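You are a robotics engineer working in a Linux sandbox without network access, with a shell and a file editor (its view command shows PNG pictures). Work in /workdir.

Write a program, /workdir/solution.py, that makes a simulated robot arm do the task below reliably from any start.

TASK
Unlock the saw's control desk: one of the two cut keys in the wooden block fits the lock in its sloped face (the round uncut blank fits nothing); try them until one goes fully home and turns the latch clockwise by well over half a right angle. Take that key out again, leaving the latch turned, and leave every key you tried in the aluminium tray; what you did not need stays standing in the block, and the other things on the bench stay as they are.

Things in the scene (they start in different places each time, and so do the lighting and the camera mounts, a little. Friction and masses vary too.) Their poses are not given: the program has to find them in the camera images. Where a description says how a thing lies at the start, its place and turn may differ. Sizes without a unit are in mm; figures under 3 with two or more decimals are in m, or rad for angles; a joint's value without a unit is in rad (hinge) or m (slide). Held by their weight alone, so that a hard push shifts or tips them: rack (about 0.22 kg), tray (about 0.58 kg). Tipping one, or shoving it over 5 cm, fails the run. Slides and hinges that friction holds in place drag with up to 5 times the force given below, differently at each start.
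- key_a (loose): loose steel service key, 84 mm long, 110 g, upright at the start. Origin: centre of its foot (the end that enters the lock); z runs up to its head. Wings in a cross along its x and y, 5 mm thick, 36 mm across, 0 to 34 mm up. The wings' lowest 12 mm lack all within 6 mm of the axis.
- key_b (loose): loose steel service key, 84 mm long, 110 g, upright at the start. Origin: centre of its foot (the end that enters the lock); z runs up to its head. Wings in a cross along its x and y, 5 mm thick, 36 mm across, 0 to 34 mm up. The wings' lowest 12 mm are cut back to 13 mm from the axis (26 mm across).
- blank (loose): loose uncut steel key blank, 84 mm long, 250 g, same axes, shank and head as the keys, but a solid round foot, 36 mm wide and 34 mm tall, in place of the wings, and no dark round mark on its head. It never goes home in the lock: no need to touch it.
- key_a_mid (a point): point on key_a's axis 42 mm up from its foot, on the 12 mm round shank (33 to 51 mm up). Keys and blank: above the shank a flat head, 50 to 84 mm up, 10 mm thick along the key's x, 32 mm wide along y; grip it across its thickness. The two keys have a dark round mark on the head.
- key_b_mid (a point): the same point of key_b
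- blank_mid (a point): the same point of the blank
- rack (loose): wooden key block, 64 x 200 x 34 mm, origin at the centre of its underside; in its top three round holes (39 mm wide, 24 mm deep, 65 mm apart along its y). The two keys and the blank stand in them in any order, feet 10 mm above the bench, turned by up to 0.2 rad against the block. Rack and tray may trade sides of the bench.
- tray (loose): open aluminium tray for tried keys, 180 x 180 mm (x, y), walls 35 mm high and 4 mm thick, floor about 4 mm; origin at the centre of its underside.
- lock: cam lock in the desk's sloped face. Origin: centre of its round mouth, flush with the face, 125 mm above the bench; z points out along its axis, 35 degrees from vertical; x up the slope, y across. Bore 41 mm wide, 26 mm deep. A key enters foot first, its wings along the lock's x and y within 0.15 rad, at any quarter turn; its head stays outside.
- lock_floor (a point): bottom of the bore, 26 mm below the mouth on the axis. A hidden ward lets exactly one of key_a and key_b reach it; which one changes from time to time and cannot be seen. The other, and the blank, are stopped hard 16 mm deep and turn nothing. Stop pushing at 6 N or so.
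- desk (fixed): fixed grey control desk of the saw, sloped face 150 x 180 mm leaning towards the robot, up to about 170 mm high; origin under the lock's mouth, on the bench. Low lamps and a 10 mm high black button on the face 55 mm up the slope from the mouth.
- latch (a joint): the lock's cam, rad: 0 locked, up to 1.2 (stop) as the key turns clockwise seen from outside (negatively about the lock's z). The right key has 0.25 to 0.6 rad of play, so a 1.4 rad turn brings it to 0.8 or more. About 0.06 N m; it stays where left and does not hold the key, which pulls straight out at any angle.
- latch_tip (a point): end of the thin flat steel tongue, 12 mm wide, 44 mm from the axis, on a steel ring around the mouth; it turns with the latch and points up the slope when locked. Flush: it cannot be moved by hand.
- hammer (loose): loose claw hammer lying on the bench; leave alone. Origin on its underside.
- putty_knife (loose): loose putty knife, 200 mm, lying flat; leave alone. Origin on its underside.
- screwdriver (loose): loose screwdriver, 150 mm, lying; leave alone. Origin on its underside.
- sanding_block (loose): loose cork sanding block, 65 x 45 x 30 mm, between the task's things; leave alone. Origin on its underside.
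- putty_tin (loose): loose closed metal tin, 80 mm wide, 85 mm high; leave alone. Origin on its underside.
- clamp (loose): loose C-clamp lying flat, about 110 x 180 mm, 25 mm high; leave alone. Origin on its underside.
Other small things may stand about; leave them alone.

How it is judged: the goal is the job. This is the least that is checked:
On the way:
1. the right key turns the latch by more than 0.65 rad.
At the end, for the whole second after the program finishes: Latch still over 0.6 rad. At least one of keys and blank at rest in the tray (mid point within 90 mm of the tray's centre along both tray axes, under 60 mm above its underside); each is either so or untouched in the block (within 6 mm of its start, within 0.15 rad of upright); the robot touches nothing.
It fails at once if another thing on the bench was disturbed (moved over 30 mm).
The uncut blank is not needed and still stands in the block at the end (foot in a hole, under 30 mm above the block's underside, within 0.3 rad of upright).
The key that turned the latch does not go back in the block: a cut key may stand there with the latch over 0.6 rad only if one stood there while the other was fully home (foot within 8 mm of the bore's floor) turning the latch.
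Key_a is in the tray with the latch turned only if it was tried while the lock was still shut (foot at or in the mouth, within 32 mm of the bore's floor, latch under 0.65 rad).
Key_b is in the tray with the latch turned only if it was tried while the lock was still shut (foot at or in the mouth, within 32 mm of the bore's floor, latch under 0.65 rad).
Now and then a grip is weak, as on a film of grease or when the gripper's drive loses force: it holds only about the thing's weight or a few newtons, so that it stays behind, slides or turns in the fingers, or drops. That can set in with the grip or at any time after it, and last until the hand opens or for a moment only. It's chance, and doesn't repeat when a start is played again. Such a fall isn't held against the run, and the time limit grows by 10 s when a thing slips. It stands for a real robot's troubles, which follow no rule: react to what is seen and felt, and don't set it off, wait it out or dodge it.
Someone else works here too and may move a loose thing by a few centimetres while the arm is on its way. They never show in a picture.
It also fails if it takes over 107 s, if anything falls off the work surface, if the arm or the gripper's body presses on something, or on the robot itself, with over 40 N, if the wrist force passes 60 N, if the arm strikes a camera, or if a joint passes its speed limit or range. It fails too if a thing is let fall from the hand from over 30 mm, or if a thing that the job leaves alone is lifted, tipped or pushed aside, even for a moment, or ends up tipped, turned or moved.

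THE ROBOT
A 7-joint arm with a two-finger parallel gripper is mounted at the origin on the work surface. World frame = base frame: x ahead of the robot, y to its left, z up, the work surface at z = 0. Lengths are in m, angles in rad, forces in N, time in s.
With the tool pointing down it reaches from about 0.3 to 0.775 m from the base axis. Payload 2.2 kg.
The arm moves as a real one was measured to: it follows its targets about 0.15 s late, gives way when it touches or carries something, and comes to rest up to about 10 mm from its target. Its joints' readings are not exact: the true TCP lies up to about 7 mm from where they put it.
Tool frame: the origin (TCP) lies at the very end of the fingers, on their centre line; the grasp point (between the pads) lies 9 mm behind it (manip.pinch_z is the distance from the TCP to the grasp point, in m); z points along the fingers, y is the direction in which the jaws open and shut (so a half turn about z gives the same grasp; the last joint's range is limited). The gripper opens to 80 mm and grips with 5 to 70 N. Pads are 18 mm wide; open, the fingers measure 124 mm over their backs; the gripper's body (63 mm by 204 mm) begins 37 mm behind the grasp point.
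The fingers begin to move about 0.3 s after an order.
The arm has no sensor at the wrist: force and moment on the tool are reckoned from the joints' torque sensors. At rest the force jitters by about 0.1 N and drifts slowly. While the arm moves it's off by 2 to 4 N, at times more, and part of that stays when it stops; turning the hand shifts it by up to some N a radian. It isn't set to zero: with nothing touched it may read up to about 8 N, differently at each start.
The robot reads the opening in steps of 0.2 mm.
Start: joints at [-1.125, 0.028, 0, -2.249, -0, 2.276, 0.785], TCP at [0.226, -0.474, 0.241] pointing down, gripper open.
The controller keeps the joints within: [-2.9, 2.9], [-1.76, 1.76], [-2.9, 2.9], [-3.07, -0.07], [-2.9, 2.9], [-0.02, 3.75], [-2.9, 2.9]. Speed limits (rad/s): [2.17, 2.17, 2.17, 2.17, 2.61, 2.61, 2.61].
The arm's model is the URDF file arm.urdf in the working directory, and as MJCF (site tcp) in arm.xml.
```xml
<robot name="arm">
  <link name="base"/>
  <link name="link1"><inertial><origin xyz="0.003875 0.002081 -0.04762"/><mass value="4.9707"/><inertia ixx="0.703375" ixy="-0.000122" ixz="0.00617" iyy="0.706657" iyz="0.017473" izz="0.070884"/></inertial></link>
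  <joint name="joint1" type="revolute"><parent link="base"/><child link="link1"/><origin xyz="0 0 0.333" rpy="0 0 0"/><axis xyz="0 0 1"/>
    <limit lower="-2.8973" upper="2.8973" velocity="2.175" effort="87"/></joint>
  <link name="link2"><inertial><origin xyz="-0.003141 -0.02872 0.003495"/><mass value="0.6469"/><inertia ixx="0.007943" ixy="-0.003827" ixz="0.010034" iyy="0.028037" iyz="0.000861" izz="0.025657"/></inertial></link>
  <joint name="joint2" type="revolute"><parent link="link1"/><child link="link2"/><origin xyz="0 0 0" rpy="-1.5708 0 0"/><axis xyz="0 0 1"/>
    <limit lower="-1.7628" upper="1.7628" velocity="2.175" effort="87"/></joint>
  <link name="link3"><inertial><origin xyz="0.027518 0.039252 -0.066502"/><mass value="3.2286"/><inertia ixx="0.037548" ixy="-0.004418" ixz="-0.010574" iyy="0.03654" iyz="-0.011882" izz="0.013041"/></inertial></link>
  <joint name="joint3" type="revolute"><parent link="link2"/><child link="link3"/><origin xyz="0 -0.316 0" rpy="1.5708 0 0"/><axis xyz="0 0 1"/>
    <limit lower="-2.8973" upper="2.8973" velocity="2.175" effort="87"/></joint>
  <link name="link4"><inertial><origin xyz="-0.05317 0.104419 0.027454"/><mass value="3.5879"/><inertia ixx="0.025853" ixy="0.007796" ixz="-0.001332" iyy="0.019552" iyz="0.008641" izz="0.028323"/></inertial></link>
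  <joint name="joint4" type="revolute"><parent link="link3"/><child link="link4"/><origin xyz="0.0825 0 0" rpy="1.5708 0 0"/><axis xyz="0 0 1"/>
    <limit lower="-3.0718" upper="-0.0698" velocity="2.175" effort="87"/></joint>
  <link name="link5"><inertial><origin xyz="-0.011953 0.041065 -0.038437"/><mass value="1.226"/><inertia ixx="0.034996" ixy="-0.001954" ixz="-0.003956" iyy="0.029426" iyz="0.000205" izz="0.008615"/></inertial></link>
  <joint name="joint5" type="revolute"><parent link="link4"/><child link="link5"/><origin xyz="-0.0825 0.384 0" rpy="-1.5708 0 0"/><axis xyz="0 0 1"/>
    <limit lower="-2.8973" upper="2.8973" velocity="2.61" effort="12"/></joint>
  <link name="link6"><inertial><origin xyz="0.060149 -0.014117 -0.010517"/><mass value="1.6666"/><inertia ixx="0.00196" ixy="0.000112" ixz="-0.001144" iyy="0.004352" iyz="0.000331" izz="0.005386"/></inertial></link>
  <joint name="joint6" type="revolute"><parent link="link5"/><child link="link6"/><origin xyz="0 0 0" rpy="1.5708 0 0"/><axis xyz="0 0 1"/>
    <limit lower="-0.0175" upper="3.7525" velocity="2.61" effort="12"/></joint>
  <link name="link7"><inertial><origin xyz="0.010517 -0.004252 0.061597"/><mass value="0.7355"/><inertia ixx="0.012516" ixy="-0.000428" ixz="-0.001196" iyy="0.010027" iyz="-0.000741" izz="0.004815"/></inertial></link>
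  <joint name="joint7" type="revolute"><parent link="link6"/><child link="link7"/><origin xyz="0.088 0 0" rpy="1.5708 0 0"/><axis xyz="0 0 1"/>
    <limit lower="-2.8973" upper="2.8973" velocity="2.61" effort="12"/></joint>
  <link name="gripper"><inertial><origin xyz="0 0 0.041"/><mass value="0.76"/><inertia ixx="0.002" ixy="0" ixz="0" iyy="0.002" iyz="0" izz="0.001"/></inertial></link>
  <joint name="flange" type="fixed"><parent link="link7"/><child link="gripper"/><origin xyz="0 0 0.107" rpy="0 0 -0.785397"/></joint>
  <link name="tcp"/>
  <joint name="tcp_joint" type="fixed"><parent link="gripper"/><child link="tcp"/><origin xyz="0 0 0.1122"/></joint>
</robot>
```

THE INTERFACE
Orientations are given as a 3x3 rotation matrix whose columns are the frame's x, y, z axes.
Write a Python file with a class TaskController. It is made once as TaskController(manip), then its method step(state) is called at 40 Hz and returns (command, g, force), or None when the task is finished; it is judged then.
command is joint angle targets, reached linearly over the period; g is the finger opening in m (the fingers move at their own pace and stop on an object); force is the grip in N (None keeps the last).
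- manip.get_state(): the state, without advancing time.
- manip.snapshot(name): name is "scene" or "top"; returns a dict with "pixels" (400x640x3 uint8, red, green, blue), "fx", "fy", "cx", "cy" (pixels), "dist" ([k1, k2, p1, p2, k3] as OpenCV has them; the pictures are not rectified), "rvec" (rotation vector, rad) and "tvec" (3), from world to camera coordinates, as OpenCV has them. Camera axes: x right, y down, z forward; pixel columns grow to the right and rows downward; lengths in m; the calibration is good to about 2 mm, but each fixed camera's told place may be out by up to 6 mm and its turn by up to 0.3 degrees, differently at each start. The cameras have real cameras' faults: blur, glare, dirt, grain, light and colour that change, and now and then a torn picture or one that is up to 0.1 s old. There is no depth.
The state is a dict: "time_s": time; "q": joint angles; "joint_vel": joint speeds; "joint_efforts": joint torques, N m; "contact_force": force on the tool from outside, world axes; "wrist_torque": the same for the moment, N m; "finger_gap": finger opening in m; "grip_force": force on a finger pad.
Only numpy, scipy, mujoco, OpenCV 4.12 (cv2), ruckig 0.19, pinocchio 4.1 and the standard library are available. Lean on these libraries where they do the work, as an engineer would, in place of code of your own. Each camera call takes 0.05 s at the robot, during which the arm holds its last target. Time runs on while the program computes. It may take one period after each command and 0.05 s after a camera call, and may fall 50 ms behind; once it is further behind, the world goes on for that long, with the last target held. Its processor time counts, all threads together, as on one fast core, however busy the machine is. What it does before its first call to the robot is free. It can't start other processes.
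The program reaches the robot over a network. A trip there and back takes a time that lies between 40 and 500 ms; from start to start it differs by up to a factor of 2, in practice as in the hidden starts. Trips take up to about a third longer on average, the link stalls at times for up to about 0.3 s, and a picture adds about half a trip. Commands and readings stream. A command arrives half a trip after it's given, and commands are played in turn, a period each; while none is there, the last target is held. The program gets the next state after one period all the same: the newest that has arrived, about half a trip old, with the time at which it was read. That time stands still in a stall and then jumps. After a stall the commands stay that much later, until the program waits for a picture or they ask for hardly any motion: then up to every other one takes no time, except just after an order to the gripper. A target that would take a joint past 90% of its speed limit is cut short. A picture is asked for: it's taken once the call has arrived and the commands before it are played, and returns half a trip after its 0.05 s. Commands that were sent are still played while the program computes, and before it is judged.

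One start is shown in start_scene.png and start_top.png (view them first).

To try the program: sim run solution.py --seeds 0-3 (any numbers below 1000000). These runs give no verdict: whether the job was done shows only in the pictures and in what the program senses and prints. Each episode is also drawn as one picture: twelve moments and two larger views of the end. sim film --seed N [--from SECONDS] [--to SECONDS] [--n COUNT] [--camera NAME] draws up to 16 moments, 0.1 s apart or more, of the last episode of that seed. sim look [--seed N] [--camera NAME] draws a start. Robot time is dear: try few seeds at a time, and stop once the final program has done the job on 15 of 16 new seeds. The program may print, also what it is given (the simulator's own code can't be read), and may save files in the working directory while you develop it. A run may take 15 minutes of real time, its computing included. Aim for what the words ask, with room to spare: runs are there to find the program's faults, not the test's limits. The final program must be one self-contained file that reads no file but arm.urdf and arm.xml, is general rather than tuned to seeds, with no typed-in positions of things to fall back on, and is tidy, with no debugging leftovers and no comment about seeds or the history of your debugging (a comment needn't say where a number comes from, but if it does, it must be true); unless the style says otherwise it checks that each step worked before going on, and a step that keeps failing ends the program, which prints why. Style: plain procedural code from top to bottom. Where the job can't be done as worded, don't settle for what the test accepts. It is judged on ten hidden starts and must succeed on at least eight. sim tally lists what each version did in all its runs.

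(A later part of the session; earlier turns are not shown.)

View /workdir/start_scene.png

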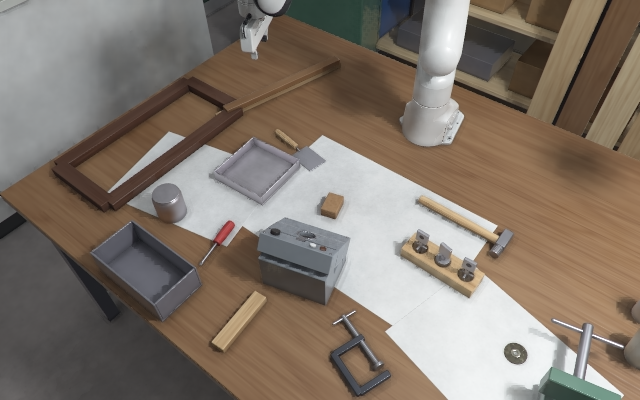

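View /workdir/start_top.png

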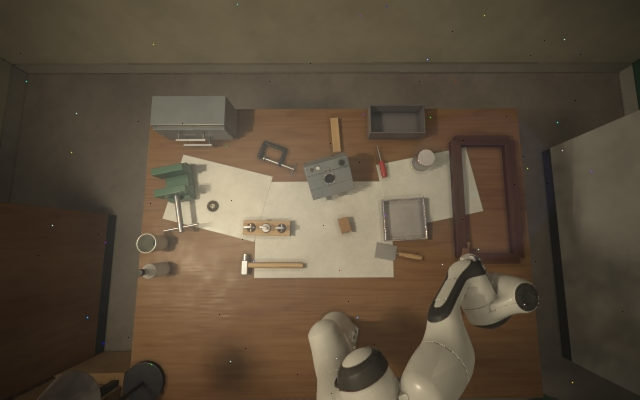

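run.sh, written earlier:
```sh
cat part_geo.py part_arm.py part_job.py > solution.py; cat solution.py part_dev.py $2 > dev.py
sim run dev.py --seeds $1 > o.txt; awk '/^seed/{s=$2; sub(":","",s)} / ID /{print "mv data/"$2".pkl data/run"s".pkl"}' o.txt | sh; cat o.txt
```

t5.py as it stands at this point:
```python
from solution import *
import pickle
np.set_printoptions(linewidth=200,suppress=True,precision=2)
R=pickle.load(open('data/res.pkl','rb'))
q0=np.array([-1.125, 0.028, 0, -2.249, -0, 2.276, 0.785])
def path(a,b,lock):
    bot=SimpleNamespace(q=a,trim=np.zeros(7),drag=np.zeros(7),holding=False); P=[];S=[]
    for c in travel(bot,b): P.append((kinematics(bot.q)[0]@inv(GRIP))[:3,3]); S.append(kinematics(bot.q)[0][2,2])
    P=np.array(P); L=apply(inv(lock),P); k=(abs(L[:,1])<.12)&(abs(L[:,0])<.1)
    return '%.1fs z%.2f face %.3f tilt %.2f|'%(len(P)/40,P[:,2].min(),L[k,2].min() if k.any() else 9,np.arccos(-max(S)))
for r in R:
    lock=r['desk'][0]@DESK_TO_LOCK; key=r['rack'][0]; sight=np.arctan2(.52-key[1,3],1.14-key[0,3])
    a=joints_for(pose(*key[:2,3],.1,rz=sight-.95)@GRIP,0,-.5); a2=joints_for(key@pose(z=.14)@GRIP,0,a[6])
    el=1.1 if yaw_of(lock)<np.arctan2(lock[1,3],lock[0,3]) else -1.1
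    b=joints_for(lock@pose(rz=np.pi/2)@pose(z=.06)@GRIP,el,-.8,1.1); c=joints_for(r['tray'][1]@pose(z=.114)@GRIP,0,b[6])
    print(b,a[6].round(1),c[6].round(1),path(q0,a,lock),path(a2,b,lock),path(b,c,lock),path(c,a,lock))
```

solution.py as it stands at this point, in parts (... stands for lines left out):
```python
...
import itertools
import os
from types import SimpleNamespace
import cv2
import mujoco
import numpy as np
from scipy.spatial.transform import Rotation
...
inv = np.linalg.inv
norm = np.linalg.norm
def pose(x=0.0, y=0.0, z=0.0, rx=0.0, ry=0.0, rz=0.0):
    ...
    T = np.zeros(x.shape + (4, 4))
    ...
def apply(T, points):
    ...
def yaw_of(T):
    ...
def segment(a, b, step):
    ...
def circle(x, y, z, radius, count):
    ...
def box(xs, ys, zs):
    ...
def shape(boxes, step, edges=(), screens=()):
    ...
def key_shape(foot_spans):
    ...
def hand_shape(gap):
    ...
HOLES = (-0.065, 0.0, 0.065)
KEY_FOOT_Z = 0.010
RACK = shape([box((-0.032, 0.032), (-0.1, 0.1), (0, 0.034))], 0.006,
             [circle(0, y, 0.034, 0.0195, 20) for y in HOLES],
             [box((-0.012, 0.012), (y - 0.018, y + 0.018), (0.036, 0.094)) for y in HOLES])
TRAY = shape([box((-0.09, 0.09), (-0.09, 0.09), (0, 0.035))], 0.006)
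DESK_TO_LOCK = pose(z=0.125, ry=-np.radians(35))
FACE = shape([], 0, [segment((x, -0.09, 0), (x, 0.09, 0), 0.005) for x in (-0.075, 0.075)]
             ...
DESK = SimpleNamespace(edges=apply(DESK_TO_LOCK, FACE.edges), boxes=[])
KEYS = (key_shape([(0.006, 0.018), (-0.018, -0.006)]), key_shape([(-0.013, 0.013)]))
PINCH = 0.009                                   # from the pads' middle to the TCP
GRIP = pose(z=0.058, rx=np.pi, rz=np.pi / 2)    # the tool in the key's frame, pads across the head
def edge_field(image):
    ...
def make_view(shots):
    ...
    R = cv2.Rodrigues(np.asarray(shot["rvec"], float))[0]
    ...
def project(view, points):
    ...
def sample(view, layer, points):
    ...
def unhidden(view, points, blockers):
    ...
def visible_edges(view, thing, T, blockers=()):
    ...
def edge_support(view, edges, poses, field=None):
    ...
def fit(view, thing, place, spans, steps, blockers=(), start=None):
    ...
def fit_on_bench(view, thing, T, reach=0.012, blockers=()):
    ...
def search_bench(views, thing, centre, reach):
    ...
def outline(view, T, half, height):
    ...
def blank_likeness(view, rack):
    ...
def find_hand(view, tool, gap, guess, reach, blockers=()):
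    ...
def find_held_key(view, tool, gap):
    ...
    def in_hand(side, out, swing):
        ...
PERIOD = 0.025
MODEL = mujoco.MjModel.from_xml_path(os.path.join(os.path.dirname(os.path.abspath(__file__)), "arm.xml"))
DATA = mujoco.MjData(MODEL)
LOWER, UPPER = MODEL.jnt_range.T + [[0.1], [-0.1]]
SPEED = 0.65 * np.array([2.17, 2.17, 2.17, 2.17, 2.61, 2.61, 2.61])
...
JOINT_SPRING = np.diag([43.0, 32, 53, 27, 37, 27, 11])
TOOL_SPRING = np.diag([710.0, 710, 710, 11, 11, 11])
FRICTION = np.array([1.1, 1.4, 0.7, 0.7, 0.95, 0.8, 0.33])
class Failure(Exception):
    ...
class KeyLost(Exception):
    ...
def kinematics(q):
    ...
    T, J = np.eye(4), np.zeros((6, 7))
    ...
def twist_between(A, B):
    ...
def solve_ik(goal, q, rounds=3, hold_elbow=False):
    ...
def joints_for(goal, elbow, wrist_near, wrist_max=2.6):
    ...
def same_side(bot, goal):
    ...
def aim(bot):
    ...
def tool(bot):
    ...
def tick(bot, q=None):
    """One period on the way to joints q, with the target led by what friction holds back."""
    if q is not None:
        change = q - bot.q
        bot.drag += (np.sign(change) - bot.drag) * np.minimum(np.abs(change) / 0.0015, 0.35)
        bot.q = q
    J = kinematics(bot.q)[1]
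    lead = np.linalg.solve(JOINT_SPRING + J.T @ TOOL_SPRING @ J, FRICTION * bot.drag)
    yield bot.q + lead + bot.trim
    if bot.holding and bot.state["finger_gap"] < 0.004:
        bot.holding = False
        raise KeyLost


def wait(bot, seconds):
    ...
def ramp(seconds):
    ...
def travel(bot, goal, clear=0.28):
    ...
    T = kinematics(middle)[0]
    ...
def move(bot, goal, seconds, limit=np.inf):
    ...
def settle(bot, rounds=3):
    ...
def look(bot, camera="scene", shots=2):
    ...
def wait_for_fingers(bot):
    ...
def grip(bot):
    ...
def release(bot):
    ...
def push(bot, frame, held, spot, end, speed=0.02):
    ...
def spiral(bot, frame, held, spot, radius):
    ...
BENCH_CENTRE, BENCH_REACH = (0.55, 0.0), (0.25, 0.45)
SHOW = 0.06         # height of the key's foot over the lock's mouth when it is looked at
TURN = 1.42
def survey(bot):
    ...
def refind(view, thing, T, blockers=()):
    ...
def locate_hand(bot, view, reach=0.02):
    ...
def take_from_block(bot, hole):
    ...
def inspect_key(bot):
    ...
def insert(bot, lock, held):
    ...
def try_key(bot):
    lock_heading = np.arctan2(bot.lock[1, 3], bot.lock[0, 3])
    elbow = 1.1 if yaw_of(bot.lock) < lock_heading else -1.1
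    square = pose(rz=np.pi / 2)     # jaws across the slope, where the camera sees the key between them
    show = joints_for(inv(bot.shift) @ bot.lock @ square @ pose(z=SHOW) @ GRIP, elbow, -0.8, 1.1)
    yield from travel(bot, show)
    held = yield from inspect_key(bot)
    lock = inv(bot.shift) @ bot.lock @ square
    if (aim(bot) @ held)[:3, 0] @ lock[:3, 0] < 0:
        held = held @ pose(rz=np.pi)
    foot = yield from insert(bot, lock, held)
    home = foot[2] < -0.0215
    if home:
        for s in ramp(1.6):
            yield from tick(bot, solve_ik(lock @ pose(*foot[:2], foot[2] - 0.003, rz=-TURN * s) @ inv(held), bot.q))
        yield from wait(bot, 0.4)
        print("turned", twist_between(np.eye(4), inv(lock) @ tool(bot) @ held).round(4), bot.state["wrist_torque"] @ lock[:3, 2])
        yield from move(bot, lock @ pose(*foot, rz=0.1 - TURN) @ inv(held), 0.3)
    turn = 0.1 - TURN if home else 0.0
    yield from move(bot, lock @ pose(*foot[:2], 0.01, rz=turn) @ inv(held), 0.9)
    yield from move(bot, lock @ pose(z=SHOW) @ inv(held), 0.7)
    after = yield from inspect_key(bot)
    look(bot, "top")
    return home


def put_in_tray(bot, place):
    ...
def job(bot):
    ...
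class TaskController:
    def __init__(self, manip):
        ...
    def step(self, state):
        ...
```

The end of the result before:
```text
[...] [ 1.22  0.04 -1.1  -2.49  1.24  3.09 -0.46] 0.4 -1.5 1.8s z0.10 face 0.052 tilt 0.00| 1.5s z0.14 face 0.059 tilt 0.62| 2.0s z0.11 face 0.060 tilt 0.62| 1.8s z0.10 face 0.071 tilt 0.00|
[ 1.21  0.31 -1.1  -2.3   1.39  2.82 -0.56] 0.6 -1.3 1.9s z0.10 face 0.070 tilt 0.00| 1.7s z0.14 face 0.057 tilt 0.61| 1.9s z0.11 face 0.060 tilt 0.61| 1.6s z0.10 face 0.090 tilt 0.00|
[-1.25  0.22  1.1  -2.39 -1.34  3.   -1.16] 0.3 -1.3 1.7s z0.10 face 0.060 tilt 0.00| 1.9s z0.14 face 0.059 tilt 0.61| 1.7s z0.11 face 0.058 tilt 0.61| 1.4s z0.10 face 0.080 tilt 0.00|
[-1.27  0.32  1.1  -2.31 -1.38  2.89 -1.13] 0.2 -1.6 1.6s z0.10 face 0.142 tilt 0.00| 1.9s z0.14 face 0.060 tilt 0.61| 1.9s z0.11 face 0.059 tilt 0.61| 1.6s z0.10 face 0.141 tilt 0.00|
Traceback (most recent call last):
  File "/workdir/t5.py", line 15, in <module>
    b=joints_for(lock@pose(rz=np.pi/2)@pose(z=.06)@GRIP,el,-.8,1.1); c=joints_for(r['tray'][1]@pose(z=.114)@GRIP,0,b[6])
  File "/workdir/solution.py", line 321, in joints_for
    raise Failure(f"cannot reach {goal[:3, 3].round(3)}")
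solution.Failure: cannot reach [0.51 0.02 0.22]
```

```bash
cd /workdir; cat > t6.py <<'E'
from solution import *
np.set_printoptions(linewidth=200,suppress=True,precision=2)
for x in (.56,.6,.64,.69):
  for yaw in (0,-.2):
    G=pose(x,0,rz=yaw)@DESK_TO_LOCK@pose(rz=np.pi/2)@pose(z=0)@GRIP; print(x,yaw)
    for el in (0,.8,1.1,1.3,1.45,1.6):
        seed=np.array([-el,.6,el,-2.2,-1.2*el,2.6,0]); seed[6]+=twist_between(np.eye(4),inv(kinematics(seed)[0])@G)[5]
        q=solve_ik(G,seed,60,True); T,J=kinematics(q)
        print('   ',q,'%.4f'%norm(twist_between(T,G)),'rad/m',norm(np.linalg.pinv(J)[:,:3],2).round(1))
E
python t6.py
```

```text
0.56 0
    [ 0.    0.13  0.   -2.67  0.    3.41 -2.36] 0.0000 rad/m 11.5
    [-0.99  0.24  0.8  -2.38 -1.92  3.11 -0.7 ] 0.0000 rad/m 14.1
    [-1.28  0.35  1.1  -2.42 -1.86  3.   -0.84] 0.0000 rad/m 10.2
    [-1.46  0.53  1.3  -2.45 -1.85  2.83 -0.95] 0.0000 rad/m 9.0
    [-1.59  0.89  1.45 -2.48 -1.9   2.51 -1.11] 0.0000 rad/m 6.4
    [-1.65  2.06  1.6  -2.58 -2.27  1.56 -1.57] 0.0226 rad/m 5.5
0.56 -0.2
    [-0.14  0.13  0.   -2.41 -1.78  3.1  -0.52] 0.0000 rad/m 16.2
    [-0.92  0.18  0.8  -2.43 -1.77  2.99 -0.6 ] 0.0000 rad/m 10.8
    [-1.21  0.27  1.1  -2.44 -1.78  2.9  -0.65] 0.0000 rad/m 9.8
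    [-1.39  0.42  1.3  -2.45 -1.8   2.76 -0.71] 0.0000 rad/m 10.0
    [-1.51  0.72  1.45 -2.48 -1.87  2.49 -0.81] 0.0000 rad/m 7.4
    [-1.57  2.    1.6  -2.59 -2.34  1.48 -1.32] 0.0028 rad/m 5.3
0.6 0
    [-0.    0.21  0.   -2.54  0.    3.36 -2.36] 0.0000 rad/m 10.2
    [-0.96  0.35  0.8  -2.31 -1.72  3.05 -0.93] 0.0000 rad/m 12.3
    [-1.24  0.5   1.1  -2.33 -1.75  2.88 -1.01] 0.0000 rad/m 8.6
    [-1.4   0.74  1.3  -2.35 -1.81  2.66 -1.09] 0.0000 rad/m 6.7
    [-1.5   1.11  1.45 -2.38 -1.92  2.33 -1.22] 0.0000 rad/m 5.1
    [-1.55  1.94  1.6  -2.45 -2.24  1.69 -1.54] 0.0000 rad/m 4.8
0.6 -0.2
    [-0.13  0.22  0.   -2.32 -1.59  3.1  -0.71] 0.0000 rad/m 15.3
    [-0.89  0.3   0.8  -2.32 -1.67  2.92 -0.74] 0.0000 rad/m 9.2
    [-1.17  0.44  1.1  -2.33 -1.73  2.77 -0.78] 0.0000 rad/m 8.0
    [-1.33  0.65  1.3  -2.35 -1.8   2.57 -0.84] 0.0000 rad/m 7.1
    [-1.43  0.99  1.45 -2.38 -1.91  2.27 -0.94] 0.0000 rad/m 5.4
    [-1.48  1.75  1.6  -2.44 -2.22  1.68 -1.22] 0.0000 rad/m 4.4
0.64 0
    [-0.    0.29  0.   -2.41 -0.    3.31 -2.36] 0.0000 rad/m 8.3
    [-0.92  0.46  0.8  -2.21 -1.59  2.98 -1.1 ] 0.0000 rad/m 10.1
    [-1.18  0.64  1.1  -2.22 -1.7   2.78 -1.13] 0.0000 rad/m 6.9
    [-1.33  0.9   1.3  -2.23 -1.8   2.54 -1.19] 0.0000 rad/m 5.5
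    [-1.41  1.24  1.45 -2.26 -1.94  2.24 -1.29] 0.0000 rad/m 4.6
    [-1.45  1.79  1.6  -2.31 -2.17  1.81 -1.5 ] 0.0000 rad/m 4.5
0.64 -0.2
    [-0.11  0.3   0.   -2.23 -1.38  3.09 -0.91] 0.0000 rad/m 13.8
    [-0.86  0.42  0.8  -2.21 -1.6   2.85 -0.85] 0.0000 rad/m 7.7
    [-1.12  0.59  1.1  -2.22 -1.7   2.66 -0.88] 0.0000 rad/m 6.5
    [-1.27  0.83  1.3  -2.23 -1.81  2.44 -0.93] 0.0000 rad/m 5.7
    [-1.35  1.16  1.45 -2.26 -1.95  2.16 -1.03] 0.0000 rad/m 4.8
    [-1.38  1.69  1.6  -2.3  -2.19  1.74 -1.22] 0.0000 rad/m 4.4
0.69 0
    [-0.    0.39  0.   -2.23 -0.02  3.23 -2.34] 0.0000 rad/m 6.4
    [-0.87  0.58  0.8  -2.06 -1.47  2.9  -1.25] 0.0000 rad/m 7.8
    [-1.1   0.8   1.1  -2.06 -1.65  2.67 -1.25] 0.0000 rad/m 5.4
    [-1.23  1.05  1.3  -2.07 -1.79  2.44 -1.3 ] 0.0000 rad/m 5.0
    [-1.3   1.34  1.45 -2.09 -1.94  2.19 -1.37] 0.0000 rad/m 4.6
    [-1.32  1.72  1.6  -2.13 -2.13  1.89 -1.51] 0.0000 rad/m 4.6
0.69 -0.2
    [-0.09  0.4   0.   -2.1  -1.11  3.07 -1.16] 0.0000 rad/m 10.6
    [-0.81  0.55  0.8  -2.06 -1.53  2.77 -0.98] 0.0000 rad/m 6.2
    [-1.05  0.75  1.1  -2.06 -1.68  2.55 -0.99] 0.0000 rad/m 5.5
    [-1.17  1.    1.3  -2.07 -1.82  2.33 -1.04] 0.0000 rad/m 5.1
    [-1.24  1.28  1.45 -2.09 -1.97  2.09 -1.12] 0.0000 rad/m 4.7
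    [-1.26  1.66  1.6  -2.13 -2.17  1.79 -1.26] 0.0000 rad/m 4.5
```

```bash
cd /workdir; python - <<'E'
s=open('part_job.py').read()
s=s.replace("elbow = 1.1 if yaw_of(bot.lock) < lock_heading else -1.1","elbow = 1.2 if yaw_of(bot.lock) < lock_heading else -1.2")
s=s.replace("""    show = joints_for(inv(bot.shift) @ bot.lock @ square @ pose(z=SHOW) @ GRIP, elbow, -0.8, 1.1)
""","""    at_mouth = joints_for(inv(bot.shift) @ bot.lock @ square @ GRIP, elbow, -0.8, 1.0)
    show = solve_ik(kinematics(at_mouth)[0] @ pose(z=-SHOW), at_mouth, 10)
""")
open('part_job.py','w').write(s)
s=open('t5.py').read()
s=s.replace("el=1.1 if","el=1.2 if").replace("else -1.1","else -1.2").replace("b=joints_for(lock@pose(rz=np.pi/2)@pose(z=.06)@GRIP,el,-.8,1.1);","b=joints_for(lock@pose(rz=np.pi/2)@GRIP,el,-.8,1.0); b=solve_ik(kinematics(b)[0]@pose(z=-.06),b,10);")
open('t5.py','w').write(s)
E
sed -i 's/np.sign(change) - bot.drag/np.sign(change) - bot.drag/' part_arm.py; cat part_geo.py part_arm.py part_job.py > solution.py; python t5.py && sh run.sh 0-3
```

```text
[-1.42  0.44  1.44 -2.4  -1.55  2.72 -0.97] 0.6 -1.1 1.9s z0.10 face 0.106 tilt 0.00| 2.3s z0.14 face 0.051 tilt 0.61| 2.4s z0.11 face 0.047 tilt 0.61| 1.6s z0.10 face 0.117 tilt 0.00|
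[ 1.34  0.72 -1.36 -2.22  1.62  2.51 -0.49] -1.2 -0.3 1.8s z0.10 face 9.000 tilt 0.00| 2.4s z0.14 face 0.055 tilt 0.61| 2.4s z0.11 face 0.052 tilt 0.61| 1.2s z0.10 face 0.147 tilt 0.00|
[-1.51  0.4   1.46 -2.42 -1.54  2.78 -1.01] 0.3 -1.3 1.8s z0.10 face 0.046 tilt 0.00| 2.2s z0.14 face 0.048 tilt 0.61| 2.1s z0.11 face 0.045 tilt 0.61| 1.4s z0.10 face 0.055 tilt 0.00|
[ 1.31  0.59 -1.39 -2.31  1.59  2.61 -0.53] -1.2 -0.0 1.8s z0.10 face 9.000 tilt 0.00| 2.2s z0.14 face 0.050 tilt 0.61| 2.2s z0.11 face 0.047 tilt 0.61| 1.1s z0.10 face 0.080 tilt 0.00|
[-1.47  0.62  1.39 -2.3  -1.59  2.62 -1.08] 0.4 -1.3 1.8s z0.10 face 0.123 tilt 0.00| 2.4s z0.14 face 0.052 tilt 0.61| 2.4s z0.11 face 0.049 tilt 0.61| 1.6s z0.10 face 0.090 tilt 0.00|
[-1.29  0.69  1.37 -2.25 -1.61  2.55 -1.09] -1.3 -0.3 1.9s z0.10 face 9.000 tilt 0.00| 2.2s z0.14 face 0.048 tilt 0.61| 2.2s z0.11 face 0.051 tilt 0.61| 1.1s z0.10 face 0.097 tilt 0.00|
[-1.5   0.62  1.39 -2.32 -1.58  2.68 -1.19] 0.5 -1.3 1.8s z0.10 face 0.079 tilt 0.00| 2.3s z0.14 face 0.045 tilt 0.61| 2.5s z0.11 face 0.049 tilt 0.61| 1.6s z0.10 face 0.099 tilt 0.00|
[-1.56  0.46  1.44 -2.41 -1.55  2.79 -1.11] 0.3 -1.2 1.8s z0.10 face 0.064 tilt 0.00| 2.3s z0.14 face 0.046 tilt 0.61| 2.5s z0.11 face 0.047 tilt 0.61| 1.3s z0.10 face 0.090 tilt 0.00|
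[ 1.59  0.3  -1.51 -2.46  1.5   2.86 -0.59] 0.4 -1.5 1.8s z0.10 face 0.052 tilt 0.00| 2.1s z0.14 face 0.046 tilt 0.61| 2.4s z0.11 face 0.050 tilt 0.61| 1.8s z0.10 face 0.071 tilt 0.00|
[ 1.43  0.61 -1.39 -2.29  1.59  2.55 -0.59] 0.6 -1.3 1.9s z0.10 face 0.070 tilt 0.00| 2.2s z0.14 face 0.047 tilt 0.61| 2.3s z0.11 face 0.054 tilt 0.61| 1.6s z0.10 face 0.090 tilt 0.00|
[-1.5   0.52  1.42 -2.37 -1.57  2.72 -1.09] 0.3 -1.3 1.7s z0.10 face 0.060 tilt 0.00| 2.2s z0.14 face 0.046 tilt 0.61| 2.3s z0.11 face 0.046 tilt 0.61| 1.4s z0.10 face 0.080 tilt 0.00|
[-1.49  0.62  1.39 -2.3  -1.59  2.62 -1.09] 0.2 -1.6 1.6s z0.10 face 0.142 tilt 0.00| 2.5s z0.14 face 0.052 tilt 0.61| 2.5s z0.11 face 0.050 tilt 0.61| 1.6s z0.10 face 0.141 tilt 0.00|
[-0.9  -0.09  0.78 -2.65 -0.96  3.23 -1.39] 0.4 -1.3 1.8s z0.10 face 0.030 tilt 0.00| 1.6s z0.14 face 0.060 tilt 0.62| 1.3s z0.11 face 0.060 tilt 0.62| 1.5s z0.10 face 0.059 tilt 0.00|
[-1.32  0.67  1.37 -2.26 -1.61  2.56 -1.08] 0.4 -1.3 1.8s z0.10 face 0.084 tilt 0.00| 2.2s z0.14 face 0.051 tilt 0.61| 2.4s z0.11 face 0.051 tilt 0.61| 1.5s z0.10 face 0.111 tilt 0.00|
[ 1.3   0.7  -1.37 -2.25  1.6   2.59 -0.39] -1.3 -0.3 1.8s z0.10 face 9.000 tilt 0.00| 2.2s z0.14 face 0.048 tilt 0.61| 2.3s z0.11 face 0.048 tilt 0.61| 1.0s z0.10 face 0.085 tilt 0.00|
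[-1.74  0.17  1.63 -2.52 -1.43  3.01 -1.04] 0.1 -1.3 1.6s z0.10 face 0.050 tilt 0.00| 2.4s z0.14 face 0.048 tilt 0.61| 2.1s z0.11 face 0.047 tilt 0.61| 1.3s z0.10 face 0.066 tilt 0.00|
seed 0: ran (72.9 s, 2.09 s of it while the program computed)
  peaks (forces smoothed over 0.04 s; joint_speed as a share of its limit): {'wrist_N': 15.08, 'joint_speed': 0.65}
  printed:
    survey 0.54853445 0.46580377 0.42295232 [-1.159  0.123 -1.007]
    hand t=4.6 [-11.9  -1.1] 0.28
    rack [0.361 0.101] 0.45658222
       settle [ 2.4 -0.1  2.2  5.5 -7.4  5.2]
       settle [-0.4 -0.1  0.9  2.4 -1.2  7.6]
       settle [-0.5 -0.6  0.8  1.4  0.3  6.8]
    rack again [0. 0.] 0.43476808
    grip 0.00968 59.90750312805176 [-0.  -0.1 -0.5] [0.2 0.1 0.1]
    hand t=14.2 [-10.2   8.1] 0.22
    held key [-0.012 -0.01  -0.07 ] [0.24, 0.2]
       settle [ 2.9 -0.6  2.6  1.3 -8.6  4.8]
       settle [ 0.2  0.1  0.5  3.6 -3.2  3.8]
       push t=16.8 foot [-0.1  0.2  7.4] spot [0. 0.] force 11.3 0.005
    hand t=27.9 [-10.5   8.5] 0.22
    held key [-0.011 -0.01  -0.07 ] [0.24, 0.19]
    tray [0. 0.] 0.4622403
       push t=34.5 foot [-1.8  3.5 -0.7] spot [0 0] force 7.5 0.005
    hand t=39.1 [-11.5  -0.8] 0.29
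    rack [ 1.184 -0.057] 0.47100735
       settle [ 2.6  0.8  1.9  7.  -6.   2.6]
       settle [-0.3  0.1  0.5  2.8 -0.4  4.9]
    rack again [0.612 0.573] 0.367765
    grip 0.00968 59.72145974636078 [-0.  -0.3 -0.3] [0.1 0.  0. ]
    hand t=47.7 [-10.2   7.9] 0.23
    held key [-0.011 -0.009 -0.05 ] [0.2, 0.24]
       settle [ 3.  -0.8  3.3 -0.  -9.7  6.1]
       settle [-0.3  0.5  0.7  3.5 -2.9  4.6]
       push t=50.3 foot [-0.5 -0.2  6.8] spot [0. 0.] force 11.7 0.005
       push t=54.6 foot [ 6.4 -8.1 -5.6] spot [ 6.8 -6.1] force 11.1 0.005
       push t=56.9 foot [  7.3 -11.6 -18.4] spot [  7.8 -10.9] force 9.8 0.005
    hand t=63.0 [-10.5   8.6] 0.22
    held key [-0.011 -0.009 -0.04 ] [0.19, 0.23]
    tray [0. 0.] 0.4339708
       push t=69.6 foot [-2.2  3.  -1. ] spot [0 0] force 7.1 0.005
    Stopped: Failure('neither key opened the lock')
    ID r33007052
seed 1: ran (79.7 s, 2.08 s of it while the program computed)
  peaks (forces smoothed over 0.04 s; joint_speed as a share of its limit): {'wrist_N': 17.82, 'joint_speed': 0.64}
  printed:
    survey 0.50246066 0.38058317 0.4594431 [-0.823  0.206 -1.391]
    hand t=4.6 [ 4.9 10.4] 0.29
    rack [0.42  0.324] 0.38504398
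       settle [ 2.3  0.4  2.4 -4.  -8.6  4.1]
       settle [ 0.1  1.4  1.2 -1.  -2.2  1.5]
       settle [-0.6  0.9  1.  -0.7 -0.5 -0.5]
    rack again [-0.417 -0.327] 0.3465336
    grip 0.00968 59.98384416103363 [-0.4 -0.   0.8] [ 0.1 -0.   0. ]
    hand t=14.2 [ 2.8 17.2] 0.27
    held key [ 0.013 -0.011  0.29 ] [0.19, 0.22]
       settle [  0.7  -0.1   3.2   2.8 -11.   -6.1]
       settle [ 0.  -0.2  2.3  2.1 -9.7 -3. ]
       push t=17.6 foot [ 0.6 -0.8  5.8] spot [0. 0.] force 4.5 0.005
    hand t=28.7 [ 1.4 15.6] 0.26
    held key [ 0.015 -0.014  0.04 ] [0.16, 0.25]
    tray [-0.374 -0.02 ] 0.4288623
       push t=34.9 foot [-2.1 -3.4 -1. ] spot [0 0] force 9.3 0.005
    hand t=39.0 [ 6.7 13.4] 0.34
    rack [-0.789 -0.283] 0.3929732
       settle [ 3.1 -0.5  2.4 -6.8 -7.8  3.8]
       settle [-0.4  0.7  0.2 -1.9 -0.   2.1]
    rack again [ 0.372 -0.048] 0.38077453
    grip 0.00968 59.959911704063416 [-0.5 -0.2 -1. ] [ 0.2 -0.2  0.1]
    hand t=47.6 [ 2.9 17. ] 0.24
    held key [ 0.015 -0.011  0.2  ] [0.21, 0.18]
       settle [ 0.4 -1.   0.  -2.1 -5.7 -7.8]
       settle [ 0.4 -0.9  0.  -3.5 -5.9 -4.5]
       push t=50.7 foot [ 0.8 -0.4  7.7] spot [0. 0.] force 7.4 0.005
       push t=58.9 foot [ -2.1 -10.6   5.6] spot [ -0.  -11.4] force 3.9 0.005
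    hand t=70.0 [-0.6 23.2] 0.23
    held key [ 0.015 -0.015  0.42 ] [0.12, 0.1]
    tray [0. 0.] 0.36852983
       push t=76.3 foot [-1.5 -3.9 -0.1] spot [0 0] force 7.7 0.005
    Stopped: Failure('neither key opened the lock')
    ID r31440756
seed 2: ran (69.43 s, 2.18 s of it while the program computed)
  peaks (forces smoothed over 0.04 s; joint_speed as a share of its limit): {'wrist_N': 6.02, 'joint_speed': 0.65}; upsets: ['tray was moved 19 mm at 29.7 s']
  printed:
    survey 0.4726959 0.5226988 0.37490973 [-1.873  0.226 -2.202]
    hand t=4.3 [-1.9  5.8] 0.28
    rack [0. 0.] 0.51863545
       settle [ 3.1  0.   1.5  6.3 -6.   6. ]
       settle [ 0.   0.5 -0.1  4.3  0.1  8.7]
    rack again [ 0.456 -0.27 ] 0.3396822
    grip 0.00968 59.84992325305939 [-0.2  0.  -0.5] [0.2 0.1 0.1]
    hand t=12.6 [-2.6 16.8] 0.22
    held key [-0.009 -0.005 -0.07 ] [0.23, 0.19]
       settle [  1.8  -0.8   4.7  -4.9 -11.5   4.2]
       settle [-1.2  0.6  2.3 -1.1 -4.6  3. ]
       push t=15.9 foot [ 1.2 -0.5  4.4] spot [0. 0.] force 7.8 0.005
    hand t=26.9 [ 2.5 24.6] 0.2
    held key [-0.003 -0.007 -0.42 ] [0.17, 0.12]
    tray [16.625 -8.375] 0.29086363
       push t=32.9 foot [-2.2  4.3  0.3] spot [0 0] force 6.4 0.005
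    hand t=36.8 [-15.5  15.9] 0.18
    rack [ 1.639 -0.354] 0.5163558
       settle [  3.9  -0.3   2.5   3.9 -10.4  -2.7]
       settle [-1.2 -0.1 -0.9  1.2  1.1  0.1]
       settle [-1.1 -0.4 -0.8  1.3  1.  -0.3]
    rack again [0. 0.] 0.5408428
    grip 0.009504 59.85414147377014 [0.1 0.2 0.3] [-0.2  0.2 -0.4]
    hand t=45.8 [-2.5 16.4] 0.21
    held key [ 0.004 -0.006 -0.12 ] [0.18, 0.2]
       settle [  0.6  -0.2   3.6  -5.6 -10.2   7.9]
       settle [-0.7  0.6  2.6 -2.5 -8.2  4.1]
       push t=49.3 foot [0.6 0.9 3.1] spot [0. 0.] force 5.4 0.005
    hand t=60.3 [-2.4 19.2] 0.2
    held key [ 0.002 -0.01  -0.17 ] [0.18, 0.21]
    tray [ 0.375 -0.018] 0.27068612
       push t=66.2 foot [-2.7  4.2 -1.1] spot [0 0] force 4.6 0.005
    Stopped: Failure('neither key opened the lock')
    ID r34966051
seed 3: ran (73.08 s, 2.09 s of it while the program computed)
  peaks (forces smoothed over 0.04 s; joint_speed as a share of its limit): {'wrist_N': 13.2, 'joint_speed': 0.67}; upsets: ['tray was moved 25 mm at 30.8 s']
  printed:
    survey 0.4216258 0.47849068 0.46078742 [-0.664 -1.827 -1.981]
    hand t=4.4 [2.5 4.8] 0.27
    rack [0.375 0.01 ] 0.4548789
       settle [ 1.5 -1.5  2.2 -3.2 -8.4  0.3]
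       settle [-0.6 -0.7  0.9 -1.  -2.2  0.3]
       settle [-1.  -0.6  0.7 -0.4 -0.5  0.3]
    rack again [ 0.385 -0.365] 0.39018938
    grip 0.00968 59.91510629653931 [-0.2 -0.1 -0.5] [ 0.3 -0.1  0.1]
    hand t=13.9 [-1.8 10.8] 0.28
    held key [ 0.015 -0.007 -0.01 ] [0.24, 0.21]
       settle [  3.3   1.1   4.2  -1.5 -12.9  -4.5]
       settle [-0.8 -1.1  1.1 -5.4 -2.2 -5.5]
       push t=17.0 foot [ 1.1 -0.8  6.5] spot [0. 0.] force 5.0 0.005
    hand t=28.1 [-2.1 10. ] 0.26
    held key [ 0.015 -0.006 -0.03 ] [0.22, 0.2]
    tray [-12.536  21.241] 0.48373032
       push t=34.5 foot [-4.2 -0.9 -0.1] spot [0 0] force 6.2 0.005
    hand t=38.3 [-1.8  5.8] 0.28
    rack [-0.375 -0.01 ] 0.47780412
       settle [ 1.6 -1.7  1.9 -4.1 -8.  -0.2]
       settle [-0.5 -0.7  0.5 -1.2 -2.1 -0.1]
       settle [-0.9 -0.5  0.3 -0.4 -0.4 -0.1]
    rack again [0. 0.] 0.4425925
    grip 0.00968 59.53017711639404 [ 0.1 -0.  -0.2] [-0.2 -0.4 -0.1]
    hand t=47.7 [-1.8 10.4] 0.26
    held key [ 0.015 -0.006 -0.07 ] [0.2, 0.24]
       settle [  3.7   0.9   4.4  -2.2 -12.9  -5.7]
       settle [-0.8 -1.3  1.1 -6.  -1.5 -6.6]
       push t=50.8 foot [ 1.2 -0.9  6.6] spot [0. 0.] force 5.0 0.005
       push t=53.6 foot [ 4.5 -5.  -5.1] spot [ 5.3 -3.5] force 3.1 0.005
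       push t=57.1 foot [  5.6 -10.8 -19.2] spot [ 5.1 -9.3] force 3.4 0.005
    hand t=63.2 [-1.9  9.7] 0.24
    held key [ 0.014 -0.004 -0.05 ] [0.19, 0.22]
    tray [0.078 0.367] 0.36307374
       push t=69.7 foot [-1.1 -4.9  0.1] spot [0 0] force 7.0 0.005
    Stopped: Failure('neither key opened the lock')
    ID r34962585
seed 0 drawn, picture: /workdir/pics/film_22_0.png
seed 1 drawn, picture: /workdir/pics/film_22_1.png
seed 2 drawn, picture: /workdir/pics/film_22_2.png
seed 3 drawn, picture: /workdir/pics/film_22_3.png
4 run
```

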